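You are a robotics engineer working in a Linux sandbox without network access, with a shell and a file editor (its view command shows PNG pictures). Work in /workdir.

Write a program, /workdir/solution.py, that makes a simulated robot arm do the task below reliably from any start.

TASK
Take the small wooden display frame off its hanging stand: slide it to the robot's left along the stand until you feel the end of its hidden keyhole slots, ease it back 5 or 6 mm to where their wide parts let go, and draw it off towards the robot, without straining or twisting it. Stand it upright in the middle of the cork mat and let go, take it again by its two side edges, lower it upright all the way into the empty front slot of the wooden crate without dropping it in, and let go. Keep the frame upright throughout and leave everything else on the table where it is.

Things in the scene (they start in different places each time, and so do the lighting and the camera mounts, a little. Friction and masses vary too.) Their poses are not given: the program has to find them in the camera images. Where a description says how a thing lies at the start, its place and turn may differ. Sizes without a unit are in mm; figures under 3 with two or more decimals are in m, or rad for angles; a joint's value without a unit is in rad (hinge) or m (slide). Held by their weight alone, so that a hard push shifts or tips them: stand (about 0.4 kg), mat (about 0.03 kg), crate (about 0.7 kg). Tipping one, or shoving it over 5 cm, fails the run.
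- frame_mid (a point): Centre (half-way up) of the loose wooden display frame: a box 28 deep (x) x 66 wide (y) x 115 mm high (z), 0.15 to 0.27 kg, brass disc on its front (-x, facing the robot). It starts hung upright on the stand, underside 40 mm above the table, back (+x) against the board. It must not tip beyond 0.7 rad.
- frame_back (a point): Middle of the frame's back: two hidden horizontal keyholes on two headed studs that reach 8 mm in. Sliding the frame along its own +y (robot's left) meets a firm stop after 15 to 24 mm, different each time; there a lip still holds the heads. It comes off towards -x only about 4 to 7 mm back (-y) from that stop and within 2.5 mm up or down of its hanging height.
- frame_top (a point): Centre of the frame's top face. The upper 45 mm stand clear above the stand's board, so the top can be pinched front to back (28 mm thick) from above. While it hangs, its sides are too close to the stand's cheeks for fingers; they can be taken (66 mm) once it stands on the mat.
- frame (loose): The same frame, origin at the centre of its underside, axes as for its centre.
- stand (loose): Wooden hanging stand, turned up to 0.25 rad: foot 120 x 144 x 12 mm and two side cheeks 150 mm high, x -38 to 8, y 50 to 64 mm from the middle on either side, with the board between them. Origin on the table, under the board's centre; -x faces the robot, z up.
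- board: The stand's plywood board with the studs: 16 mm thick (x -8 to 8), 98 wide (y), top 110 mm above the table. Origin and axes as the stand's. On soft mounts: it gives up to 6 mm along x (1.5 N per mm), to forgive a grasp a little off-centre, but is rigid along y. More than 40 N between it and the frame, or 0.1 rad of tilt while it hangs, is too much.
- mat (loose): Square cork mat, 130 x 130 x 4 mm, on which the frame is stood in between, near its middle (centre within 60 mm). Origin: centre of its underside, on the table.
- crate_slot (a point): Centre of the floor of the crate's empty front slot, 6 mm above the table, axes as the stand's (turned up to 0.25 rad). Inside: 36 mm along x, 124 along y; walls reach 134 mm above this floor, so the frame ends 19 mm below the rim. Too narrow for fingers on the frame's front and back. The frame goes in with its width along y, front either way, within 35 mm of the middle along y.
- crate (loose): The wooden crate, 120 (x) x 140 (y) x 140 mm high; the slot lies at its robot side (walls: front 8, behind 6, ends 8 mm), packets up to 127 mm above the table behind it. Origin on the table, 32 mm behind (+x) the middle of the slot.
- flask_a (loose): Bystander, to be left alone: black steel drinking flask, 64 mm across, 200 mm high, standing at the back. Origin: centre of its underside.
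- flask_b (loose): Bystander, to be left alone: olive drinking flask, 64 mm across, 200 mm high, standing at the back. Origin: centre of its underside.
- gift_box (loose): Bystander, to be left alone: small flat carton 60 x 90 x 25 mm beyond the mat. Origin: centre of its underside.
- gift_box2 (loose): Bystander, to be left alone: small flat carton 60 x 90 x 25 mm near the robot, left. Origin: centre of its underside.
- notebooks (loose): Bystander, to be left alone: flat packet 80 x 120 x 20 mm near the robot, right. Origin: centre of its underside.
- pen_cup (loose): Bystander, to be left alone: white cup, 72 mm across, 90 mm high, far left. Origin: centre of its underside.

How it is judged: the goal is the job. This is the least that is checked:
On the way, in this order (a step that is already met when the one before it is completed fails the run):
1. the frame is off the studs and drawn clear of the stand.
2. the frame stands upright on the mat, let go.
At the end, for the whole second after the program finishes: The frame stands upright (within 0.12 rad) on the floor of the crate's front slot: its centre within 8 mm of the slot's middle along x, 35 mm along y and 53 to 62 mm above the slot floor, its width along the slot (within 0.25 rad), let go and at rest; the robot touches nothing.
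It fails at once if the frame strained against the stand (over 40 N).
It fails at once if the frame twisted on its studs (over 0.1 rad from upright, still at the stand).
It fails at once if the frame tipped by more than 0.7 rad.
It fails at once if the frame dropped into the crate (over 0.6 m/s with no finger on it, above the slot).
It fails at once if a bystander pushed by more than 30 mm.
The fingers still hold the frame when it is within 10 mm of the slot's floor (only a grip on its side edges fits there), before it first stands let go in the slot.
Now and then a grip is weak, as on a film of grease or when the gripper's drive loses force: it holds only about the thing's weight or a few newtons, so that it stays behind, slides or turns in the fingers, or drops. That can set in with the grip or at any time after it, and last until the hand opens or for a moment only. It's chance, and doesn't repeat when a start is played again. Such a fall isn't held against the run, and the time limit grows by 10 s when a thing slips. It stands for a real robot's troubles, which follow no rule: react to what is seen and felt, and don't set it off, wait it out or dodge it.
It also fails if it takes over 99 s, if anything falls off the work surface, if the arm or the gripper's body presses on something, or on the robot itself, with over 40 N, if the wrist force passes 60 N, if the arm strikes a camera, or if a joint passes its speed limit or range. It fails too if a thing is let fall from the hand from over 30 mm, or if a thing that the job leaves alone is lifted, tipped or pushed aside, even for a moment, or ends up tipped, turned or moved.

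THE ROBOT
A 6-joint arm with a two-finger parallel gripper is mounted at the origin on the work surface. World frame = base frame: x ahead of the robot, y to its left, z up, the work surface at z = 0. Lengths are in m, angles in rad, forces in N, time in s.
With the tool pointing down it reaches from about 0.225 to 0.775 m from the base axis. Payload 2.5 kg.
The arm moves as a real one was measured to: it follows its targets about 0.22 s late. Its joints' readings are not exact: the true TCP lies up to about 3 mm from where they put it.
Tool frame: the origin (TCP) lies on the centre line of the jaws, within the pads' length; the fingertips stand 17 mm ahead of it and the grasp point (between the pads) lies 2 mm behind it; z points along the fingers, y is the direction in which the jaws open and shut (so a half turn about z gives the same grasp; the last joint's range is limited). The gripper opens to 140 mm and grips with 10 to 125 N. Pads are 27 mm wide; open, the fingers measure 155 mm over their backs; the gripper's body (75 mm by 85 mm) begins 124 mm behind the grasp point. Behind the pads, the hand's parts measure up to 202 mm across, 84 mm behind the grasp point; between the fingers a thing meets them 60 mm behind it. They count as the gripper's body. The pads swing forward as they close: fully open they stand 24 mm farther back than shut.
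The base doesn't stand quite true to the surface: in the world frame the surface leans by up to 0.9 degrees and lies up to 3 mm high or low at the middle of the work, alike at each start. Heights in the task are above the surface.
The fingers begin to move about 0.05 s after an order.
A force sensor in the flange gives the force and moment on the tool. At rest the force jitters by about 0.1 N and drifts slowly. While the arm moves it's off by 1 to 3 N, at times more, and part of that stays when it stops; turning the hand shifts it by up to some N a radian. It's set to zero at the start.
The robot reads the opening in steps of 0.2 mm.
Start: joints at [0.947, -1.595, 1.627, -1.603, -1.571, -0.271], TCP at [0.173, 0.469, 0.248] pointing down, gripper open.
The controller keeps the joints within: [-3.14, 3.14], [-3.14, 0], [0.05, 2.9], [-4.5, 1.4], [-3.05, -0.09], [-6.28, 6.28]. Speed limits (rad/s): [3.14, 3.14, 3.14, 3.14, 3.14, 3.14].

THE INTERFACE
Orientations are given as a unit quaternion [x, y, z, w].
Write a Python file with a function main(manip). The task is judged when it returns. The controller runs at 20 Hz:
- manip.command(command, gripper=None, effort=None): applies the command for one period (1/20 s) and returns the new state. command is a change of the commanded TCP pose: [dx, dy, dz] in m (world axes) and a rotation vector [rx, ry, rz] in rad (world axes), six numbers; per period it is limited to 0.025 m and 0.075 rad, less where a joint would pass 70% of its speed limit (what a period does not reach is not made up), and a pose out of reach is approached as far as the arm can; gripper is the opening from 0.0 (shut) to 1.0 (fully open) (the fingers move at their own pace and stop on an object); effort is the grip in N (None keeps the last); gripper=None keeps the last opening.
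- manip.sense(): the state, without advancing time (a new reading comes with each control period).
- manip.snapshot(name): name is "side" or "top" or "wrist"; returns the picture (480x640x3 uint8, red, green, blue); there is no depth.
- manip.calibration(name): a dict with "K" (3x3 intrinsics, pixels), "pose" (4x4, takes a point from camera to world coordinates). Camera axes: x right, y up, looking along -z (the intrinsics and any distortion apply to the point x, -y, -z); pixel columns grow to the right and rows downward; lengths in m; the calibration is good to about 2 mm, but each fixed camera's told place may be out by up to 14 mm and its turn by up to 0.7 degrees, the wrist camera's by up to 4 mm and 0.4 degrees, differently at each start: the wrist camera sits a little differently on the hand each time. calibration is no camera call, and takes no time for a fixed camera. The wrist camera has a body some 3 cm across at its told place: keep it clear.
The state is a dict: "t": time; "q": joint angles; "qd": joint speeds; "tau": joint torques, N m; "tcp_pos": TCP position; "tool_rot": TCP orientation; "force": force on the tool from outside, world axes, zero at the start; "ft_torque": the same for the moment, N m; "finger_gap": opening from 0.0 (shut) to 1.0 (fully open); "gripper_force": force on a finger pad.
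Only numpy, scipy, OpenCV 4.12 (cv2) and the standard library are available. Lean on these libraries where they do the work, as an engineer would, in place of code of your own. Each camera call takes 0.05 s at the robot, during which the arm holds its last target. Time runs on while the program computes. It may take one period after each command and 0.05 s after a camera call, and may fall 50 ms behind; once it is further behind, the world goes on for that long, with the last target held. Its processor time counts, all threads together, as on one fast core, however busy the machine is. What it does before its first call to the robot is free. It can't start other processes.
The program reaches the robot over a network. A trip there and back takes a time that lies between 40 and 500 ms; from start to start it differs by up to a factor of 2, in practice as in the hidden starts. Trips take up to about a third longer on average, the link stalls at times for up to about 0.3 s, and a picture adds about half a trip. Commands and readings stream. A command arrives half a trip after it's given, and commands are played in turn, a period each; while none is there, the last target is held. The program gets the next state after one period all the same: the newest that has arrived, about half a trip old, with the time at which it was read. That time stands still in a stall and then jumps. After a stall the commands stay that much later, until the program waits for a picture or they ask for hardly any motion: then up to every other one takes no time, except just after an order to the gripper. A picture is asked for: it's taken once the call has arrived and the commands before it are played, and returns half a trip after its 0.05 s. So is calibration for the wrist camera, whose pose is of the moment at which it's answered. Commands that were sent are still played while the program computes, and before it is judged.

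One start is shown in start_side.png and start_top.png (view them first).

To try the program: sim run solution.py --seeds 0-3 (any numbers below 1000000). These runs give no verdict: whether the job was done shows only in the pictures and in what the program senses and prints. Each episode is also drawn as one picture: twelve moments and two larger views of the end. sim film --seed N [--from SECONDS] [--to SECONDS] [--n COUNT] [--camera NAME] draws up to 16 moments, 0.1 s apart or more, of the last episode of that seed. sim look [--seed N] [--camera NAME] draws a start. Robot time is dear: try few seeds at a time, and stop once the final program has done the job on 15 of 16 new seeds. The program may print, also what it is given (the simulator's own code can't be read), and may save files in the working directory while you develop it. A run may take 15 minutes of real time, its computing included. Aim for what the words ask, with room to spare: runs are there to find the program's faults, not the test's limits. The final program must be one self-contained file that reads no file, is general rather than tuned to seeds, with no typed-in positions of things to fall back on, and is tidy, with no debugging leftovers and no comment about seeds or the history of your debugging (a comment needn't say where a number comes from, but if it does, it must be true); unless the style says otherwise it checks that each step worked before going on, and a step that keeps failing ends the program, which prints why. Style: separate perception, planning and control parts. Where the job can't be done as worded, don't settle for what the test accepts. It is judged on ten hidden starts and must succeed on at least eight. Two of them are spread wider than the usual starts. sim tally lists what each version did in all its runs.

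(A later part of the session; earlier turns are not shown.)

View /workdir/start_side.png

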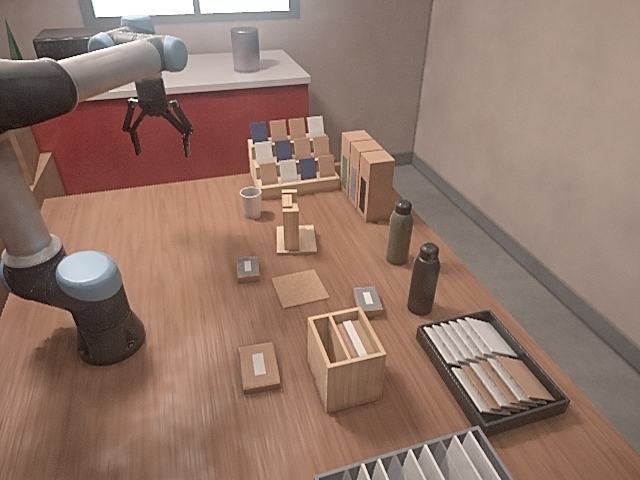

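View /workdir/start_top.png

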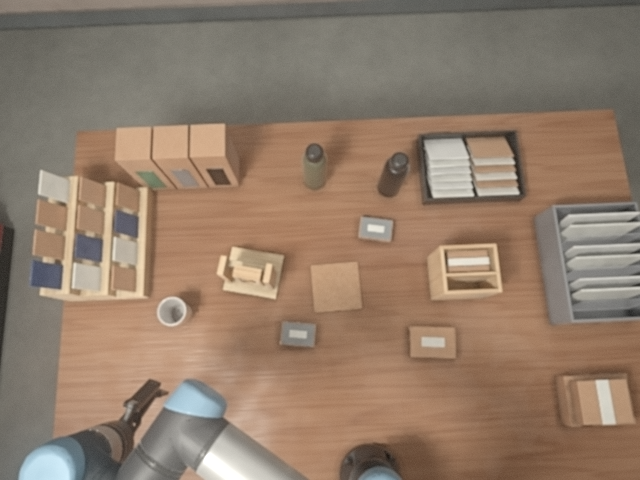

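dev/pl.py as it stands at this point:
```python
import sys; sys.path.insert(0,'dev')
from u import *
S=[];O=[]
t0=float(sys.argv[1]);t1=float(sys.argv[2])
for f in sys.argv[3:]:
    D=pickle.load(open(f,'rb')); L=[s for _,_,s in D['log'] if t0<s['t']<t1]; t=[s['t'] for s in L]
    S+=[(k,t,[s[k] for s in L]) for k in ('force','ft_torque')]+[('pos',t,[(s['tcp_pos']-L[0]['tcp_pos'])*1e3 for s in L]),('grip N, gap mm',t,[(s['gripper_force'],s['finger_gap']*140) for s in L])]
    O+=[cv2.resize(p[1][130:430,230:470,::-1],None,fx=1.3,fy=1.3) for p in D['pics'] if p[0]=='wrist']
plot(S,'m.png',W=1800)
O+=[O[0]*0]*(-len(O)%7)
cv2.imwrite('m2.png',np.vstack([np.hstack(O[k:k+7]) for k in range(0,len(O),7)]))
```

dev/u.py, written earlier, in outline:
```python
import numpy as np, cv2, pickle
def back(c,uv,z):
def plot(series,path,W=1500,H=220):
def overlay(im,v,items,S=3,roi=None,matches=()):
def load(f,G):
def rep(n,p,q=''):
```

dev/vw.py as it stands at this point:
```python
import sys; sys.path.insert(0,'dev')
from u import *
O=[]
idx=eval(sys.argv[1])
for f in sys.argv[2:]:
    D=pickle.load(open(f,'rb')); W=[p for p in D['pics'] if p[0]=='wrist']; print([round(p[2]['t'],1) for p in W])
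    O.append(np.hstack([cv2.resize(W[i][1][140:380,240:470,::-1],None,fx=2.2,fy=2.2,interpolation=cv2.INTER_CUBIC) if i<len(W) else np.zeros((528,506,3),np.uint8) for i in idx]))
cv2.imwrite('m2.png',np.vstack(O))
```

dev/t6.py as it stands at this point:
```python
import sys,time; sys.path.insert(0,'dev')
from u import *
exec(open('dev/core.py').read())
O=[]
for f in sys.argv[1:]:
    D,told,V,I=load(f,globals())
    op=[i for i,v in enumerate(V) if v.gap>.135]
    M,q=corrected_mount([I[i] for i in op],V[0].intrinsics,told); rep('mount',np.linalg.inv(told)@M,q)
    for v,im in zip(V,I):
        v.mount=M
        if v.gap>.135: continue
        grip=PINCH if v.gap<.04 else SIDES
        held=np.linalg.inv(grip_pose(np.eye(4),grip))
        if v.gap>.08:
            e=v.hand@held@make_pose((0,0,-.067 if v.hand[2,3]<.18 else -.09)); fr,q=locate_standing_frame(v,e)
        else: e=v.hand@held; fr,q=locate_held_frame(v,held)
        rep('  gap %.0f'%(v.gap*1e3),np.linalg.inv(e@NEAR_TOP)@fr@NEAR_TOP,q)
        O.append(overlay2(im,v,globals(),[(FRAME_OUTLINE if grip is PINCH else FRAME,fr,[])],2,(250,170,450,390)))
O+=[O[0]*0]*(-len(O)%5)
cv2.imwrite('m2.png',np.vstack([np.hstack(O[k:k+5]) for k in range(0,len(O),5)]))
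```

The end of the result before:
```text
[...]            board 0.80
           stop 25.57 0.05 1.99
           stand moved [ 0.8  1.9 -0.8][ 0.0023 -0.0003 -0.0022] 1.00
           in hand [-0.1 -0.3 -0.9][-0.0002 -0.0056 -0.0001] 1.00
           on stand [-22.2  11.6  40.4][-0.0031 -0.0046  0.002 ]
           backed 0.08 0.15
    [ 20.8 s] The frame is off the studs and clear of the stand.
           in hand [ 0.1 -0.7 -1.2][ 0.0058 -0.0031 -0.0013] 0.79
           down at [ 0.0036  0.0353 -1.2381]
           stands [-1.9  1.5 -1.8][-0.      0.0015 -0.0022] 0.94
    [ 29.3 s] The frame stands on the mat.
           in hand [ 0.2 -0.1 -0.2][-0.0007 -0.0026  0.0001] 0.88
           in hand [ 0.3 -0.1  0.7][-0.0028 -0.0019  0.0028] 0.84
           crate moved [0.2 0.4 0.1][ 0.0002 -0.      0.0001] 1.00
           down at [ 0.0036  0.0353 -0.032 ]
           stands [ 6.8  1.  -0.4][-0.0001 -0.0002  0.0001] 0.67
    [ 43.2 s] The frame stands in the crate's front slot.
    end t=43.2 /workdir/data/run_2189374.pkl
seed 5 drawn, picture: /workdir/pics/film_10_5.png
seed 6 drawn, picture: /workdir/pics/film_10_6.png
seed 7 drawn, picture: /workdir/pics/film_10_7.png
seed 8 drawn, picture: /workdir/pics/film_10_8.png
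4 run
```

```bash
cd /workdir; python3 dev/pl.py 28 58 data/run_2189718.pkl data/run_2189462.pkl; sim film --seed 7 --from 41 --to 48 --n 8 --camera wrist; cat > dev/t7.py <<'E'
import sys,time; sys.path.insert(0,'dev')
from u import *
exec(open('dev/core.py').read())
O=[]
for f in sys.argv[1:]:
    D,told,V,I=load(f,globals())
    op=[i for i,v in enumerate(V) if v.gap>.135][:3]
    M,q=corrected_mount([I[i] for i in op],V[0].intrinsics,told); rep('mount',np.linalg.inv(told)@M,q); rep('    abs',M)
    im=np.median([I[i] for i in op],axis=0); v=View(im,V[0].intrinsics,M)
    o=overlay2(im.astype(np.uint8),v,globals(),[(pad_model(.14),np.eye(4),[])],5)
    O.append(np.vstack([o[255*5:365*5,175*5:240*5],o[255*5:365*5,465*5:530*5]]))
O+=[O[0]*0]*(-len(O)%6)
cv2.imwrite('m2.png',np.vstack([np.hstack(O[k:k+6]) for k in range(0,len(O),6)]))
E
python3 dev/t7.py data/run_2189*.pkl data/run_2185155.pkl
```

View /workdir/m.png

View /workdir/m2.png

```text
picture: /workdir/pics/part_0_7.png
mount [ 0.9  0.6 -3.2] [0.0007 0.0026 0.0076] 0.33333334
    abs [  72.3  -15.4 -204. ] [2.1145 2.0998 0.2355] 
mount [-1.3  1.1 -4.8] [ 0.0015  0.0019 -0.    ] 0.6666667
    abs [  72.4  -17.6 -202.2] [2.1064 2.1075 0.2331] 
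mount [-1.  -2.5 -1.8] [-0.0012  0.0027  0.0036] 1.0
    abs [  69.6  -17.3 -206. ] [2.1091 2.1028 0.2372] 
mount [ 0.6 -0.1 -3.3] [0.     0.0013 0.003 ] 0.33333334
    abs [  71.6  -15.7 -204. ] [2.1087 2.1034 0.2343] 
mount [-0.6 -1.4  0.6] [-0.0005 -0.0004 -0.0029] 0.8333333333333334
    abs [  71.2  -16.9 -208.1] [2.1014 2.108  0.2322]
```

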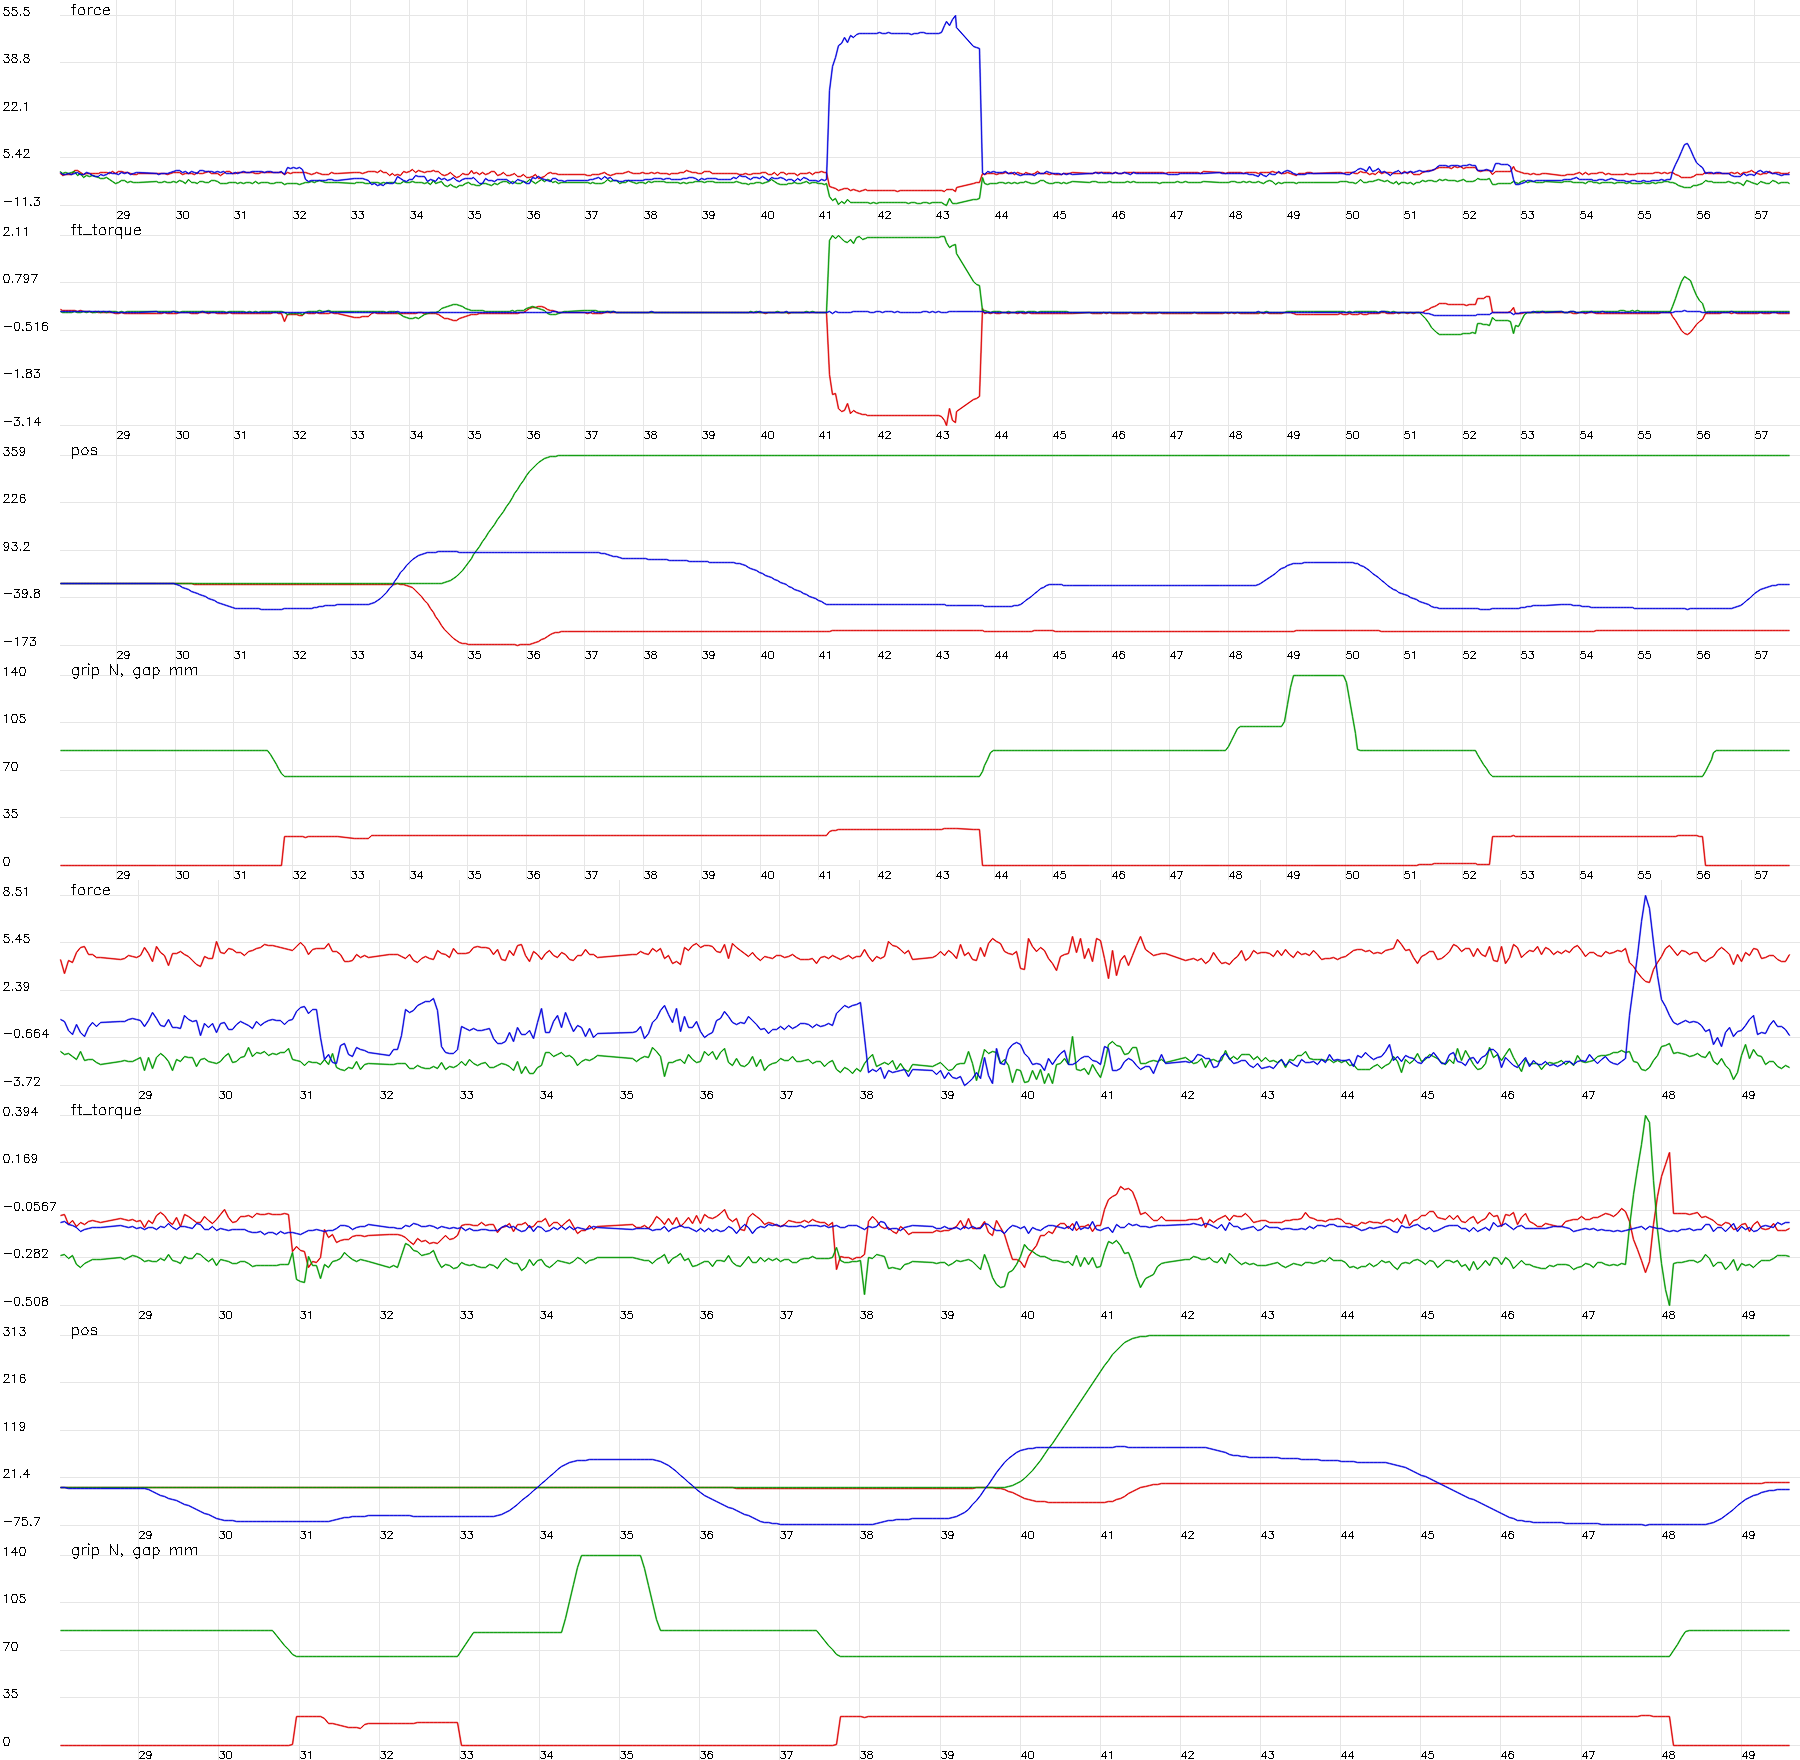

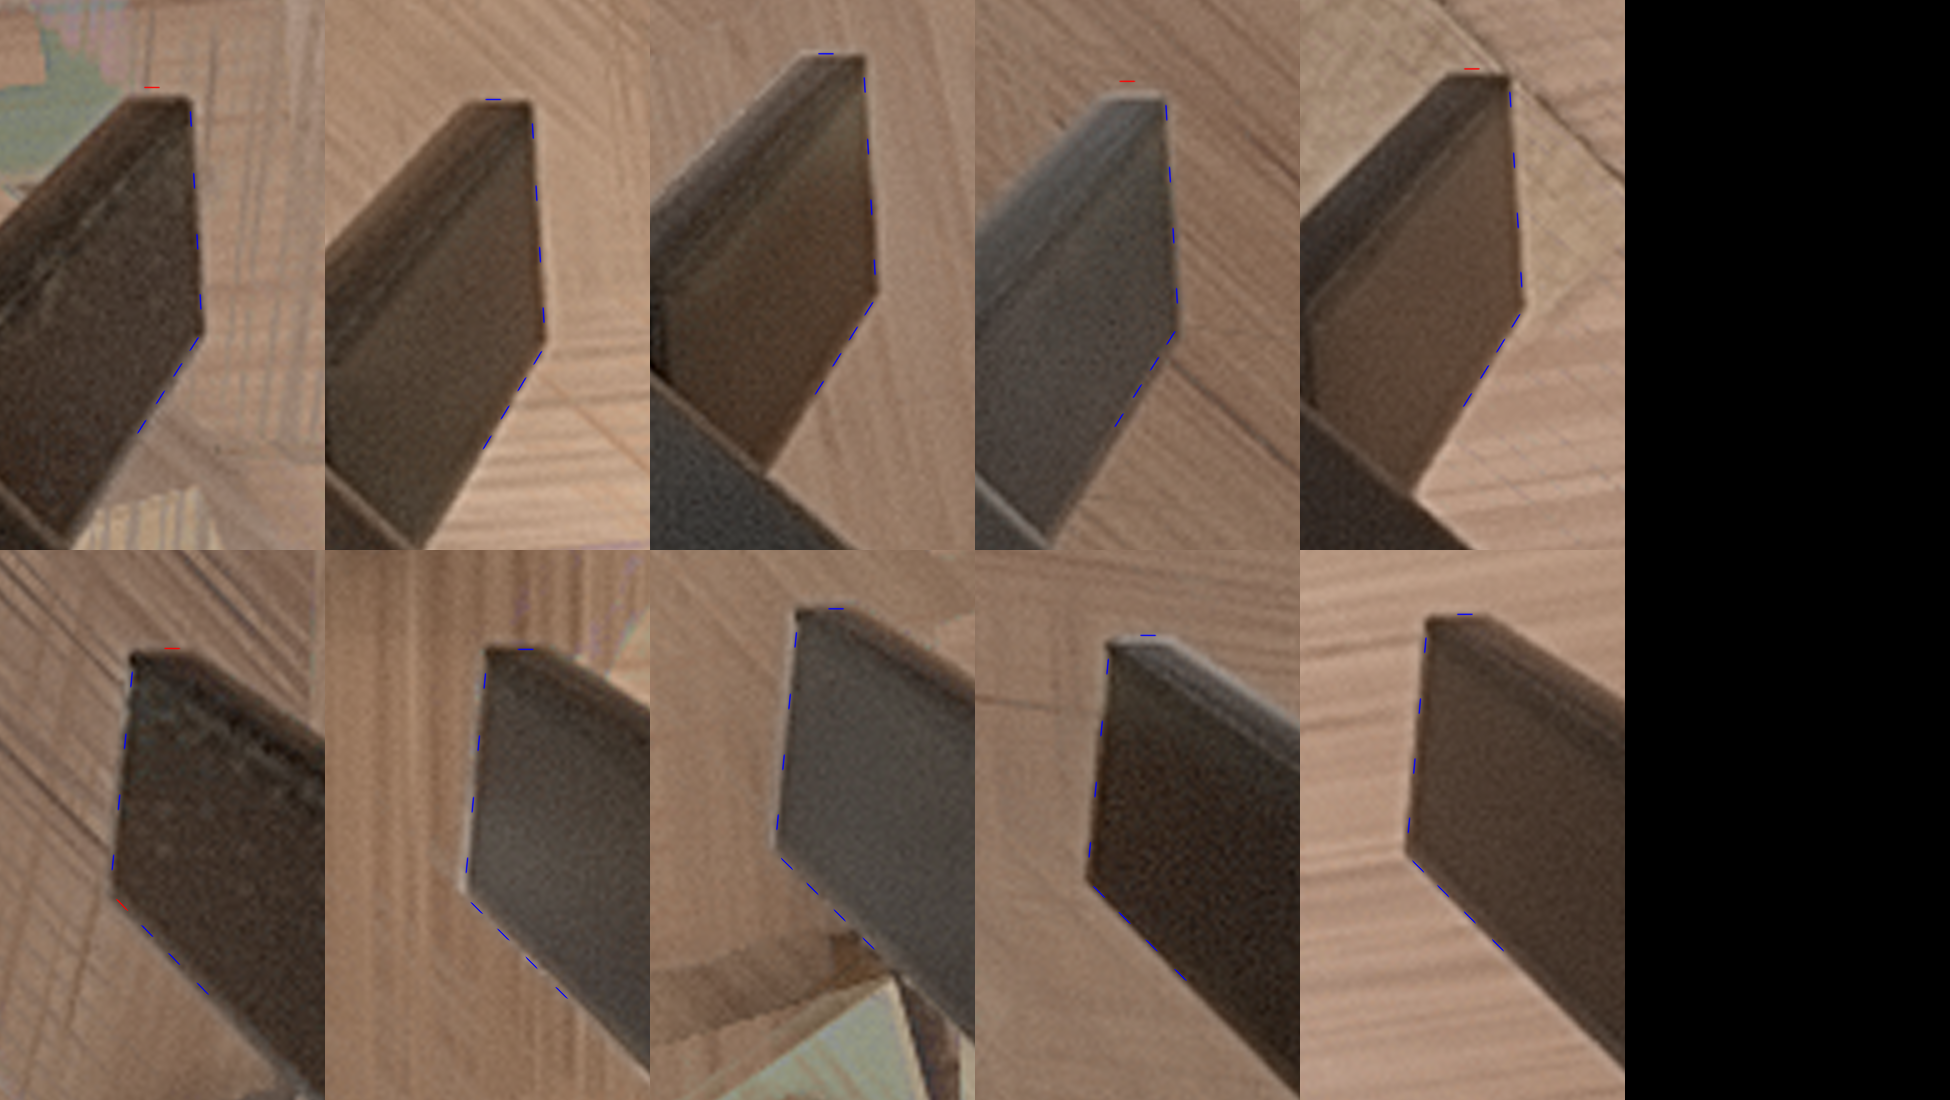

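```bash
cd /workdir; python3 dev/vw.py "[5,6,7,8,9]" data/run_2189718.pkl data/run_2189462.pkl data/run_2189408.pkl; python3 -c "
import pickle,numpy as np
np.set_printoptions(precision=2,suppress=True)
D=pickle.load(open('data/run_2189718.pkl','rb'))
for _,g,s in D['log']:
    if 31.6<s['t']<34.2: print('%.2f'%s['t'],s['tcp_pos']*1e3,s['force'],'%.1f %.1f'%(s['gripper_force'],s['finger_gap']*140))"
```

View /workdir/m2.png

```text
[2.9, 5.1, 7.0, 16.2, 23.5, 29.6, 33.0, 36.9, 45.6, 47.8, 49.7, 53.6, 57.8]
[3.2, 5.3, 7.3, 16.6, 23.4, 28.7, 32.1, 34.9, 38.9, 42.0, 49.8]
[3.6, 5.6, 7.9, 18.4, 26.6, 32.6, 36.0, 39.1, 46.8]
31.62 [583.67 -31.41 100.33] [ 0.12 -3.56  0.48] 0.0 81.4
31.68 [583.67 -31.41 100.32] [ 0.05 -3.68  0.01] 0.0 77.8
31.73 [583.68 -31.41 100.33] [ 0.16 -3.39  0.23] 0.0 74.4
31.77 [583.67 -31.41 100.32] [ 0.27 -3.46  0.17] 0.0 70.8
31.82 [583.67 -31.41 100.33] [-0.02 -3.26  0.45] 0.0 67.3
31.88 [583.78 -31.47 100.45] [-0.41 -4.24 -0.68] 20.6 65.4
31.93 [583.78 -31.46 100.46] [ 0.32 -3.73  1.83] 20.9 65.4
31.98 [583.78 -31.46 100.45] [-0.03 -3.7   1.65] 20.9 65.4
32.02 [583.78 -31.47 100.45] [ 0.05 -3.63  1.89] 20.9 65.4
32.08 [583.78 -31.46 100.45] [ 0.19 -3.81  1.56] 20.9 65.4
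32.12 [583.78 -31.47 100.45] [ 0.17 -3.94  1.74] 20.9 65.4
32.17 [583.78 -31.46 100.47] [ 0.08 -3.75  1.14] 20.9 65.4
32.23 [583.65 -31.42 100.54] [ 0.07 -3.42 -2.37] 20.6 65.4
32.27 [583.47 -31.35 100.92] [-0.23 -3.2  -2.97] 20.6 65.4
32.33 [583.44 -31.31 101.94] [-0.6  -3.05 -2.81] 20.6 65.4
32.38 [583.46 -31.29 103.42] [-0.36 -3.48 -2.71] 20.6 65.4
32.42 [583.5  -31.26 105.2 ] [ 0.15 -2.89 -2.79] 20.6 65.4
32.48 [583.55 -31.25 107.04] [-0.18 -2.58 -2.54] 20.6 65.4
32.52 [583.6  -31.25 108.6 ] [-0.57 -3.17 -2.77] 20.6 65.4
32.58 [583.61 -31.25 109.75] [-0.7  -3.3  -2.59] 20.6 65.4
32.62 [583.6  -31.24 110.54] [-0.39 -3.49 -2.41] 20.6 65.4
32.67 [583.59 -31.23 111.07] [ 0.13 -3.24 -2.36] 20.6 65.4
32.73 [583.58 -31.22 111.43] [-0.03 -3.31 -2.74] 20.6 65.4
32.77 [583.57 -31.21 111.66] [-0.11 -3.32 -2.69] 20.6 65.4
33.06 [583.61 -31.27 112.14] [-0.02 -3.72 -1.85] 19.6 65.3
33.11 [583.61 -31.26 112.15] [ 0.32 -3.49 -2.07] 19.6 65.3
33.16 [583.61 -31.26 112.15] [ 0.16 -3.53 -1.89] 19.6 65.3
33.21 [583.6  -31.26 112.19] [-0.1  -3.46 -1.98] 19.6 65.3
33.26 [583.53 -31.24 112.5 ] [ 0.03 -3.79 -2.25] 19.6 65.3
33.31 [583.49 -31.24 113.52] [ 0.38 -3.86 -2.57] 19.6 65.3
33.36 [583.44 -31.2  115.53] [ 0.57 -3.29 -4.17] 22.0 65.1
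33.41 [583.41 -31.17 118.78] [ 0.45 -3.44 -3.75] 22.0 65.1
33.46 [583.44 -31.18 123.49] [ 0.08 -3.43 -4.46] 22.0 65.1
33.51 [583.52 -31.2  129.77] [ 0.71 -3.6  -4.05] 22.0 65.1
33.56 [583.65 -31.23 137.62] [ 0.24 -3.42 -4.34] 22.0 65.1
33.61 [583.86 -31.29 146.75] [ 0.12 -3.64 -3.33] 21.9 65.1
33.66 [584.03 -31.34 156.61] [-0.8  -3.44 -3.75] 21.9 65.1
33.71 [584.17 -31.38 167.13] [-0.37 -3.26 -3.68] 21.9 65.1
33.76 [584.31 -31.42 178.25] [-0.75 -3.25 -3.47] 21.9 65.1
33.81 [584.39 -31.47 189.75] [-0.63 -3.74 -1.41] 21.9 65.1
33.86 [584.17 -31.55 201.26] [-0.95 -3.57 -1.92] 21.9 65.1
33.91 [583.23 -31.54 212.31] [ 0.62 -2.94 -2.67] 21.9 65.1
33.96 [581.23 -31.53 222.51] [ 0.29 -3.25 -2.91] 21.9 65.1
34.01 [577.93 -31.52 231.55] [ 0.5  -3.35 -2.2 ] 21.9 65.1
34.06 [573.18 -31.52 239.24] [ 1.1  -3.13 -2.44] 22.0 65.1
34.11 [566.84 -31.51 245.4 ] [ 0.17 -3.34 -0.77] 22.0 65.1
34.16 [559.   -31.54 250.15] [ 0.83 -3.44 -1.15] 22.0 65.1
```

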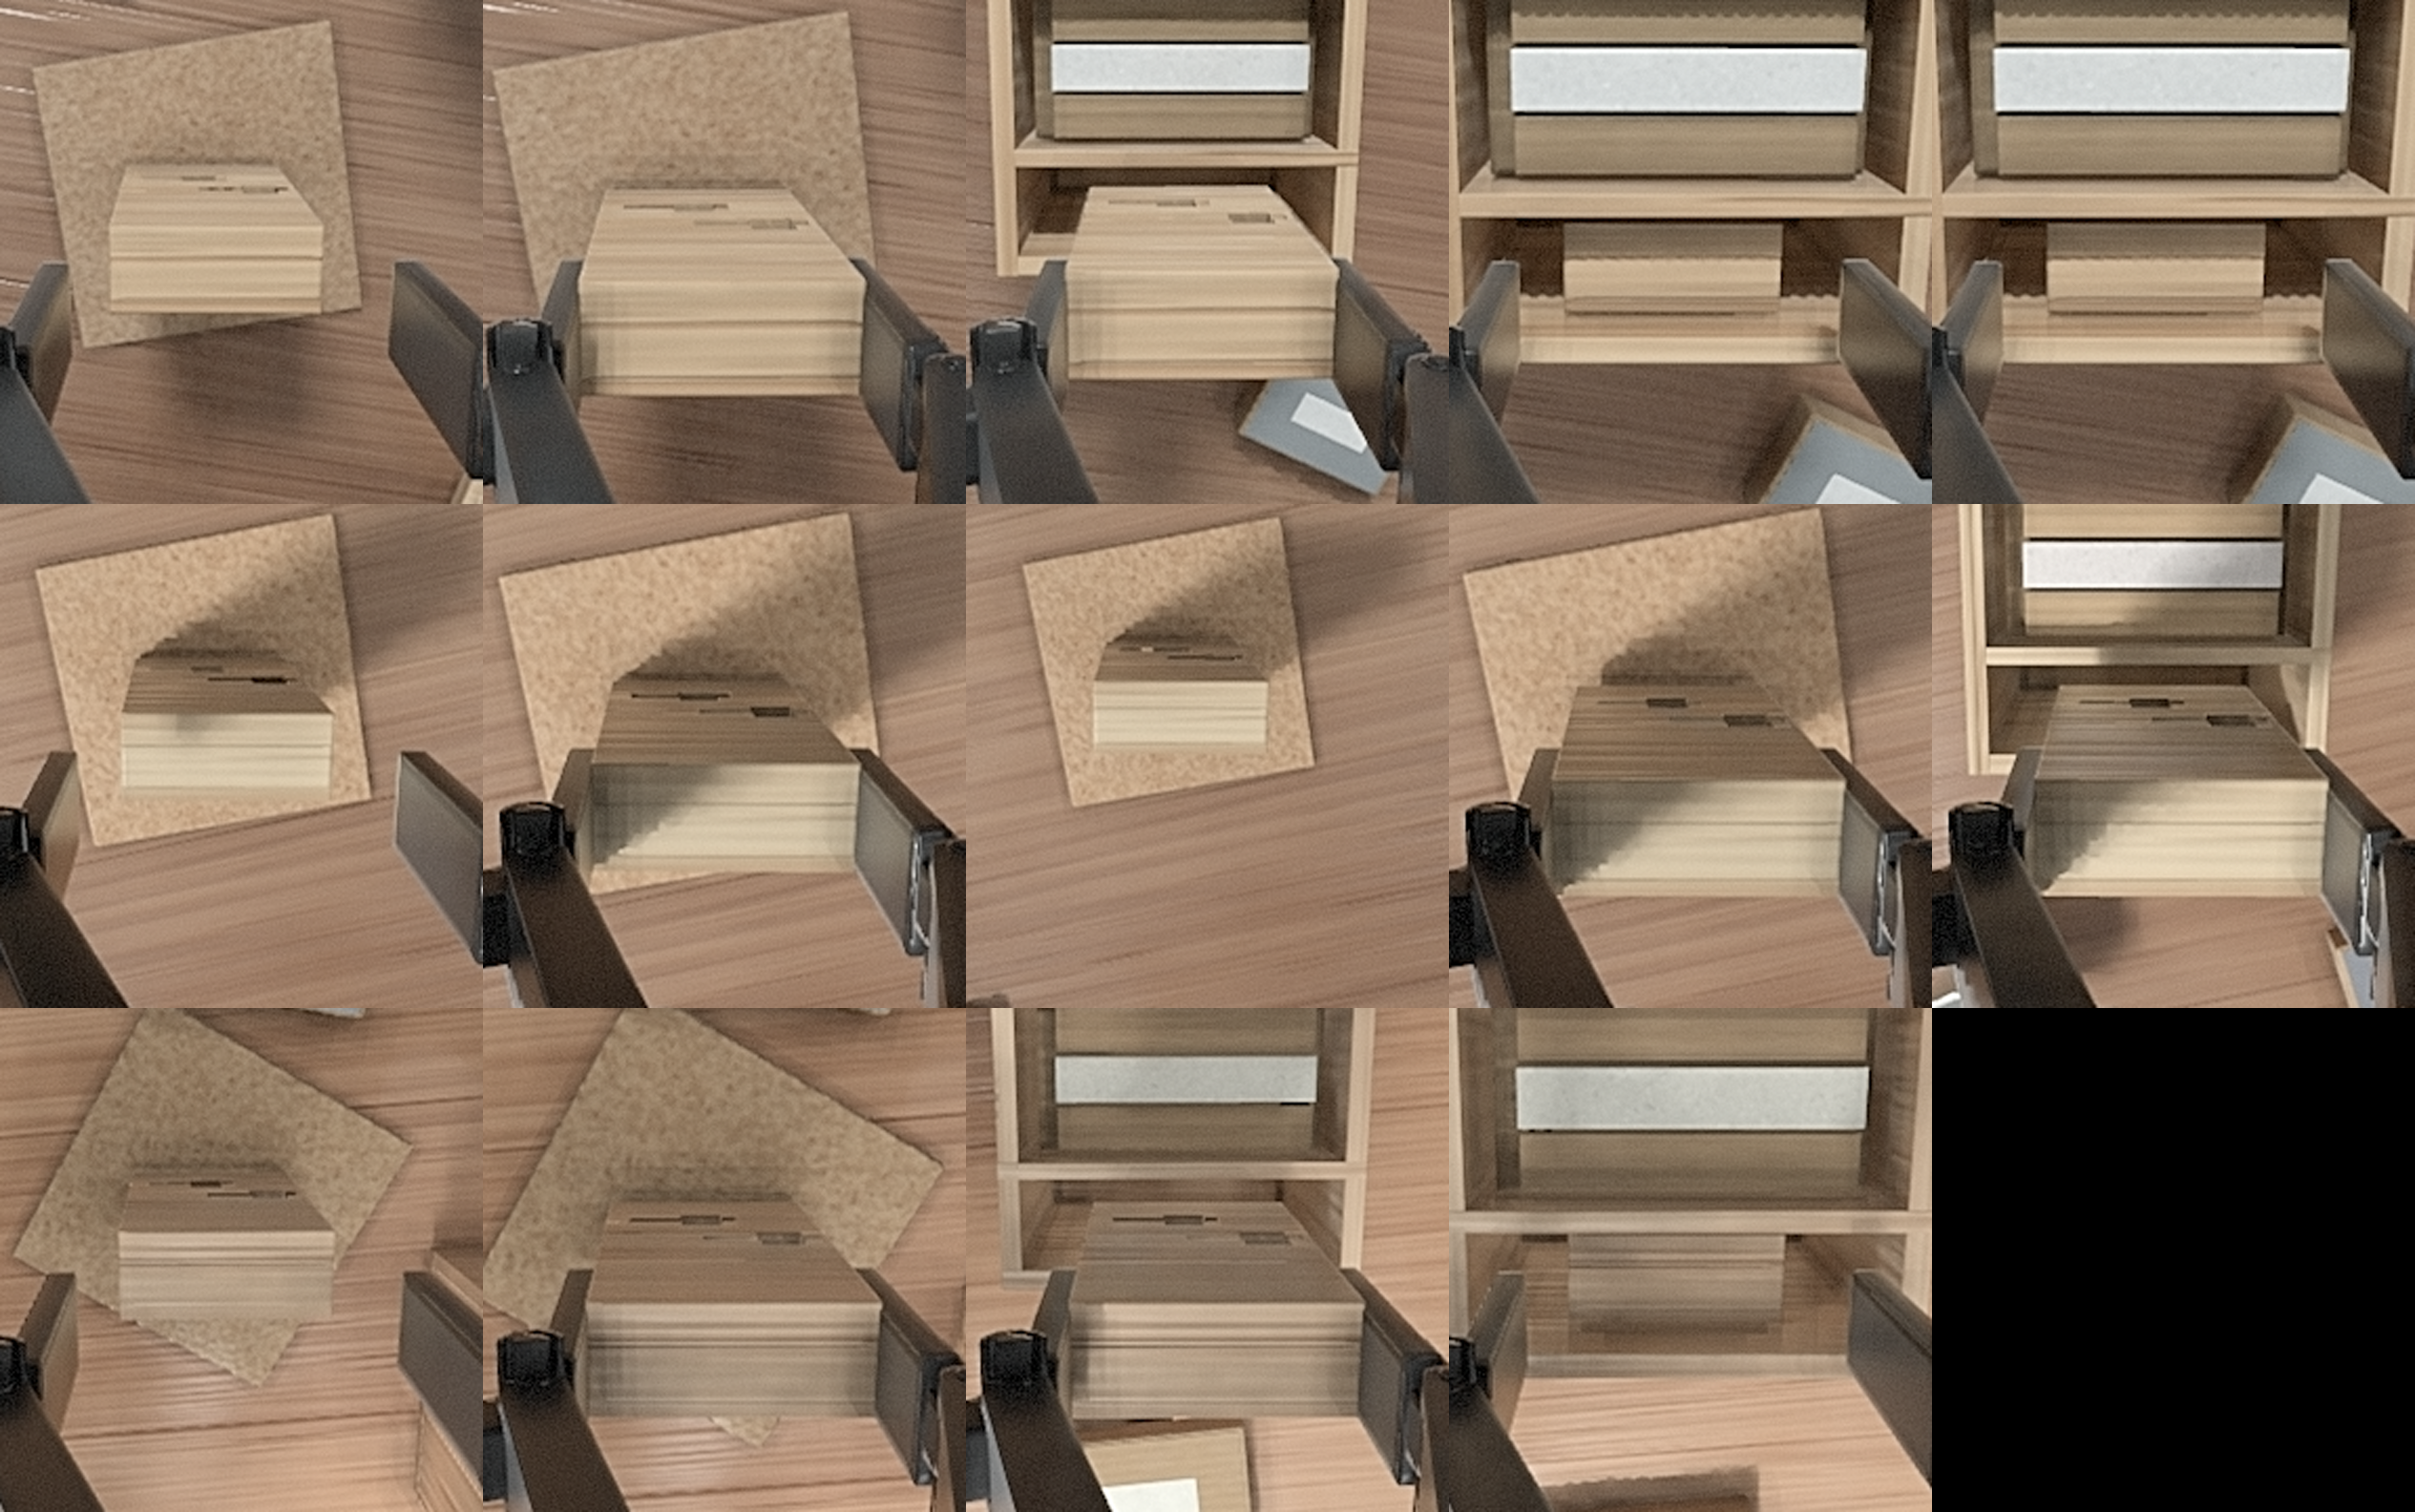

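```bash
cd /workdir; cat > dev/t8.py <<'E'
import sys,time; sys.path.insert(0,'dev')
from u import *
exec(open('dev/core.py').read())
for f in sys.argv[1:]:
    D,told,V,I=load(f,globals())
    op=[i for i,v in enumerate(V) if v.gap>.135][:3]
    M,q=corrected_mount([I[i] for i in op],V[0].intrinsics,told); print(f)
    g=[];
    for _,_,s in D['log']:
        x=round(s['gripper_force'],1)
        if not g or abs(x-g[-1][1])>.25: g.append((round(s['t'],1),x))
    print(' '.join('%.1f:%.1f'%a for a in g))
    for v,im in zip(V,I):
        v.mount=M
        if v.gap>.07: continue
        grip=PINCH if v.gap<.04 else SIDES
        if v.hand[2,3]>.1305 and v.hand[2,3]<.15 and grip is PINCH and V.index(v)==len([u for u in V[:V.index(v)] if u.gap>.135]): continue
        held=np.linalg.inv(grip_pose(np.eye(4),grip)); e=v.hand@held
        jaws=np.abs(held[1,:3])>.7
        for nm,mod,sh,z,turn,span in (('tight',FRAME,1,1,.006,5),('mid',FRAME,1.5,9,.01,30),('wide',FRAME,6,9,.06,36)):
            lw=np.r_[np.where(jaws,.7,[sh,sh,z])*MM,np.where(jaws,turn,.004)]
            fr,q=fit(v,mod,e,lw,[],NEAR_TOP,span)
            P=edge_profiles(v,mod,fr,1,[]); ev=(P.strength/(P.strength+3))[:,1:-1].max(axis=1).mean()
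            rep('  gap %.0f %5s'%(v.gap*1e3,nm),np.linalg.inv(e@NEAR_TOP)@fr@NEAR_TOP,'%.2f ev %.2f'%(q,ev))
E
python3 dev/t8.py data/run_2189*.pkl data/run_2185*.pkl
```

```text
data/run_2189374.pkl
0.6:0.0 10.6:30.0 11.0:29.6 25.6:30.2 25.7:30.8 25.7:31.4 25.8:31.9 25.8:32.3 25.9:31.8 25.9:31.3 26.0:31.0 26.0:30.7 26.1:0.0 31.4:20.3 31.8:20.6 41.1:20.9 41.2:21.3 41.3:21.6 41.4:21.3 41.5:21.0 41.6:0.0
  gap 27 tight [ 0.1 -0.9 -1.7] [ 0.005  -0.0066 -0.0021] 0.90 ev 0.47
  gap 27   mid [ 0.1 -1.4 -3.2] [ 0.0077 -0.0063 -0.0016] 0.84 ev 0.47
  gap 27  wide [ 0.1 -1.5 -3.5] [ 0.0089 -0.0063 -0.0013] 0.90 ev 0.47
  gap 65 tight [ 0.2 -0.1 -0.2] [-0.0007 -0.0026  0.0001] 0.88 ev 0.58
  gap 65   mid [ 0.2 -0.1 -0.3] [-0.0007 -0.003   0.    ] 0.89 ev 0.58
  gap 65  wide [ 0.2 -0.1 -0.3] [-0.0008 -0.0032  0.    ] 0.88 ev 0.58
  gap 65 tight [ 0.5 -0.1  0.7] [-0.0027 -0.0041  0.0029] 0.84 ev 0.57
  gap 65   mid [ 0.7 -0.1  1.3] [-0.002  -0.0038  0.0025] 0.72 ev 0.57
  gap 65  wide [ 0.7 -0.1  1.3] [-0.002  -0.0039  0.0024] 0.72 ev 0.57
data/run_2189408.pkl
0.6:0.0 10.6:29.9 11.0:29.6 28.8:30.0 28.9:30.5 29.0:30.8 29.1:31.1 29.1:30.7 29.2:30.4 29.3:30.0 29.4:0.0 34.9:21.6 35.2:21.3 44.6:21.7 44.7:22.1 44.9:21.7 45.0:21.4 45.1:0.0
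  gap 27 tight [-0.  -0.3 -0.6] [ 0.0041 -0.0031 -0.0019] 0.95 ev 0.46
  gap 27   mid [ 0.  -0.5 -1. ] [ 0.0054 -0.0029 -0.0017] 0.95 ev 0.46
  gap 27  wide [ 0.  -0.5 -1.1] [ 0.0062 -0.0029 -0.0018] 0.94 ev 0.46
  gap 65 tight [ 0.3 -0.2 -0.1] [ 0.0014 -0.003   0.0014] 0.89 ev 0.50
  gap 65   mid [ 0.3 -0.2 -0.2] [ 0.0013 -0.0034  0.0013] 0.89 ev 0.50
  gap 65  wide [ 0.3 -0.2 -0.2] [ 0.0013 -0.0036  0.0014] 0.89 ev 0.50
  gap 65 tight [ 0.5 -0.2  0.4] [-0.0003 -0.0056  0.0027] 0.77 ev 0.52
  gap 65   mid [ 0.5 -0.2  0.6] [-0.0002 -0.0055  0.0024] 0.77 ev 0.52
  gap 65  wide [ 0.5 -0.2  0.6] [-0.0001 -0.0058  0.0025] 0.77 ev 0.52
data/run_2189462.pkl
0.7:0.0 10.0:29.8 10.5:29.5 25.0:29.8 25.0:30.2 25.1:30.5 25.1:30.9 25.2:31.2 25.3:30.8 25.3:30.5 25.4:30.2 25.5:0.0 31.0:20.9 31.3:19.4 31.4:16.2 31.4:15.6 31.5:14.9 31.5:14.2 31.6:13.6 31.6:13.2 31.7:12.9 31.7:12.6 31.8:15.0 31.9:15.6 32.4:16.0 32.5:16.3 32.6:16.6 32.9:16.3 33.0:0.0 37.7:0.3 37.8:20.8 47.7:21.1 47.8:21.4 48.0:21.1 48.2:0.0
  gap 27 tight [-0.1 -0.2 -1.5] [ 0.0013 -0.0053  0.0015] 0.92 ev 0.44
  gap 27   mid [ 0.1 -0.6 -2.9] [ 0.0031 -0.0046  0.0013] 0.91 ev 0.44
  gap 27  wide [ 0.1 -0.6 -3. ] [ 0.0036 -0.0046  0.0012] 0.91 ev 0.44
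  gap 65 tight [-0.9 -0.2  0.4] [-0.0005  0.0066 -0.0003] 0.46 ev 0.33
  gap 65   mid [ -0.4   0.  -15.4] [ 0.001  -0.0013 -0.0008] 0.86 ev 0.50
  gap 65  wide [ -0.4   0.  -15.5] [ 0.001  -0.0015 -0.0008] 0.86 ev 0.50
  gap 65 tight [ 0.5 -0.2  1.1] [ 0.0014 -0.0039  0.0009] 0.88 ev 0.51
  gap 65   mid [ 0.7 -0.2  1.7] [ 0.0019 -0.0033  0.0009] 0.86 ev 0.51
  gap 65  wide [ 0.7 -0.2  1.7] [ 0.002  -0.0035  0.0009] 0.86 ev 0.51
  gap 65 tight [ 1.  -0.1  2.1] [-0.0004 -0.0061  0.0018] 0.85 ev 0.61
  gap 65   mid [ 1.3 -0.   3. ] [ 0.0004 -0.0054  0.0015] 0.85 ev 0.61
  gap 65  wide [ 1.3 -0.   3. ] [ 0.0004 -0.0053  0.0014] 0.85 ev 0.61
data/run_2189718.pkl
0.7:0.0 9.9:30.2 10.3:29.8 25.9:30.2 25.9:30.5 26.0:30.8 26.0:31.1 26.2:30.6 26.3:30.2 26.4:0.0 31.9:20.6 31.9:20.9 32.2:20.6 33.1:19.6 33.4:22.0 41.2:24.5 41.2:25.2 41.3:25.5 41.3:26.0 41.4:26.3 43.1:26.7 43.2:27.0 43.6:26.5 43.8:0.0 51.4:0.3 51.5:0.7 51.6:1.0 52.3:0.6 52.5:20.8 52.6:21.2 52.9:21.5 53.0:21.1 53.1:20.8 55.6:21.2 55.8:21.6 56.0:21.3 56.1:0.0
  gap 27 tight [ 0.2 -0.1 -0.9] [ 0.0032 -0.0038  0.001 ] 0.75 ev 0.45
  gap 27   mid [ 0.2 -0.2 -1.4] [ 0.0036 -0.0036  0.0013] 0.71 ev 0.45
  gap 27  wide [ 0.2 -0.2 -1.2] [ 0.004  -0.0037  0.0012] 0.71 ev 0.45
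  gap 65 tight [ 0.8 -0.  -2.8] [0.0015 0.0042 0.0005] 0.85 ev 0.48
  gap 65   mid [ 0.5 -0.1 -3.9] [0.0006 0.0035 0.0013] 0.85 ev 0.48
  gap 65  wide [ 0.5 -0.1 -3.8] [0.0007 0.0037 0.0012] 0.85 ev 0.48
  gap 65 tight [ 1.4 -0.2 -2.3] [ 0.0027 -0.0046  0.0009] 0.69 ev 0.54
  gap 65   mid [  0.8  -0.4 -12.2] [-0.0018  0.0066  0.002 ] 0.71 ev 0.58
  gap 65  wide [-0.8 -0.4  7.4] [ 0.0044 -0.0463  0.0026] 0.87 ev 0.61
  gap 65 tight [ 0.5  0.5 -1.2] [ 0.     -0.0005  0.0024] 0.36 ev 0.47
  gap 65   mid [-3.3  0.7 19.9] [ 0.0009 -0.0039  0.0013] 0.34 ev 0.47
  gap 65  wide [ -0.5   0.5 -17.6] [ 0.0012 -0.2063  0.0019] 0.08 ev 0.43
data/run_2185111.pkl
0.7:0.0 9.9:29.8 10.4:29.5 19.3:29.9 19.4:30.2 19.4:30.7 19.5:31.3 19.6:0.0 24.9:26.2 25.3:25.8 29.9:26.3 29.9:26.7
  gap 27 tight [-0.1  0.1 -1.4] [ 0.0006 -0.0054  0.0018] 0.85 ev 0.46
  gap 27   mid [ 0.2 -0.4 -3.5] [ 0.0023 -0.0042  0.0016] 0.92 ev 0.46
  gap 27  wide [ 0.2 -0.4 -3.6] [ 0.0026 -0.0042  0.0016] 0.92 ev 0.46
  gap 27 tight [-0.2  0.1 -1.5] [ 0.0002 -0.0051  0.0016] 0.85 ev 0.45
  gap 27   mid [ 0.2 -0.4 -3.5] [ 0.0019 -0.0045  0.0016] 0.92 ev 0.45
  gap 27  wide [ 0.2 -0.4 -3.5] [ 0.0022 -0.0045  0.0016] 0.92 ev 0.45
  gap 65 tight [2.  0.3 0.5] [ 0.0012 -0.0035  0.0012] 0.36 ev 0.31
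  gap 65   mid [ 5.5 -0.2 -3.9] [ 0.0019 -0.0022  0.0049] 0.97 ev 0.54
  gap 65  wide [ 5.6 -0.2 -3.5] [ 0.0025 -0.0016  0.0042] 0.97 ev 0.54
  gap 65 tight [ 1.1 -0.1 -0.5] [ 0.0003  0.0111 -0.0002] 0.40 ev 0.27
  gap 65   mid [ 6.2  0.2 -2.2] [0.0012 0.0009 0.0023] 0.87 ev 0.53
  gap 65  wide [ 6.2  0.2 -2.1] [0.0011 0.0012 0.0025] 0.84 ev 0.53
data/run_2185155.pkl
0.7:0.0 10.2:30.0 10.6:29.7 18.7:30.2 18.7:30.7 18.8:31.1 18.9:31.5 19.0:0.0 24.2:25.5 24.2:25.8 32.2:26.1 32.3:26.6 32.4:26.9 32.5:0.0
  gap 27 tight [ 0.3  0.4 -0.7] [-0.0037 -0.007  -0.0006] 0.54 ev 0.51
  gap 27   mid [ 0.3  0.3 -1.2] [-0.0038 -0.0073 -0.0004] 0.54 ev 0.51
  gap 27  wide [ 0.3  0.3 -1.1] [-0.0043 -0.0073 -0.0005] 0.54 ev 0.51
  gap 65 tight [-2.7  0.7  0.3] [-0.0018  0.0121 -0.0002] 0.56 ev 0.48
  gap 65   mid [-4.  -0.1  0.1] [-0.0005  0.0012 -0.0014] 0.94 ev 0.52
  gap 65  wide [-4.1 -0.1 -0.3] [-0.0008  0.0006 -0.0012] 0.97 ev 0.52
  gap 65 tight [-2.5  0.  -0.1] [-0.0001  0.012   0.0008] 0.74 ev 0.39
  gap 65   mid [-3.3 -0.1  2.1] [-0.0009  0.0005  0.0002] 0.99 ev 0.50
  gap 65  wide [-0.5 -1.   5.7] [-0.0013 -0.0885 -0.0006] 0.42 ev 0.43
```

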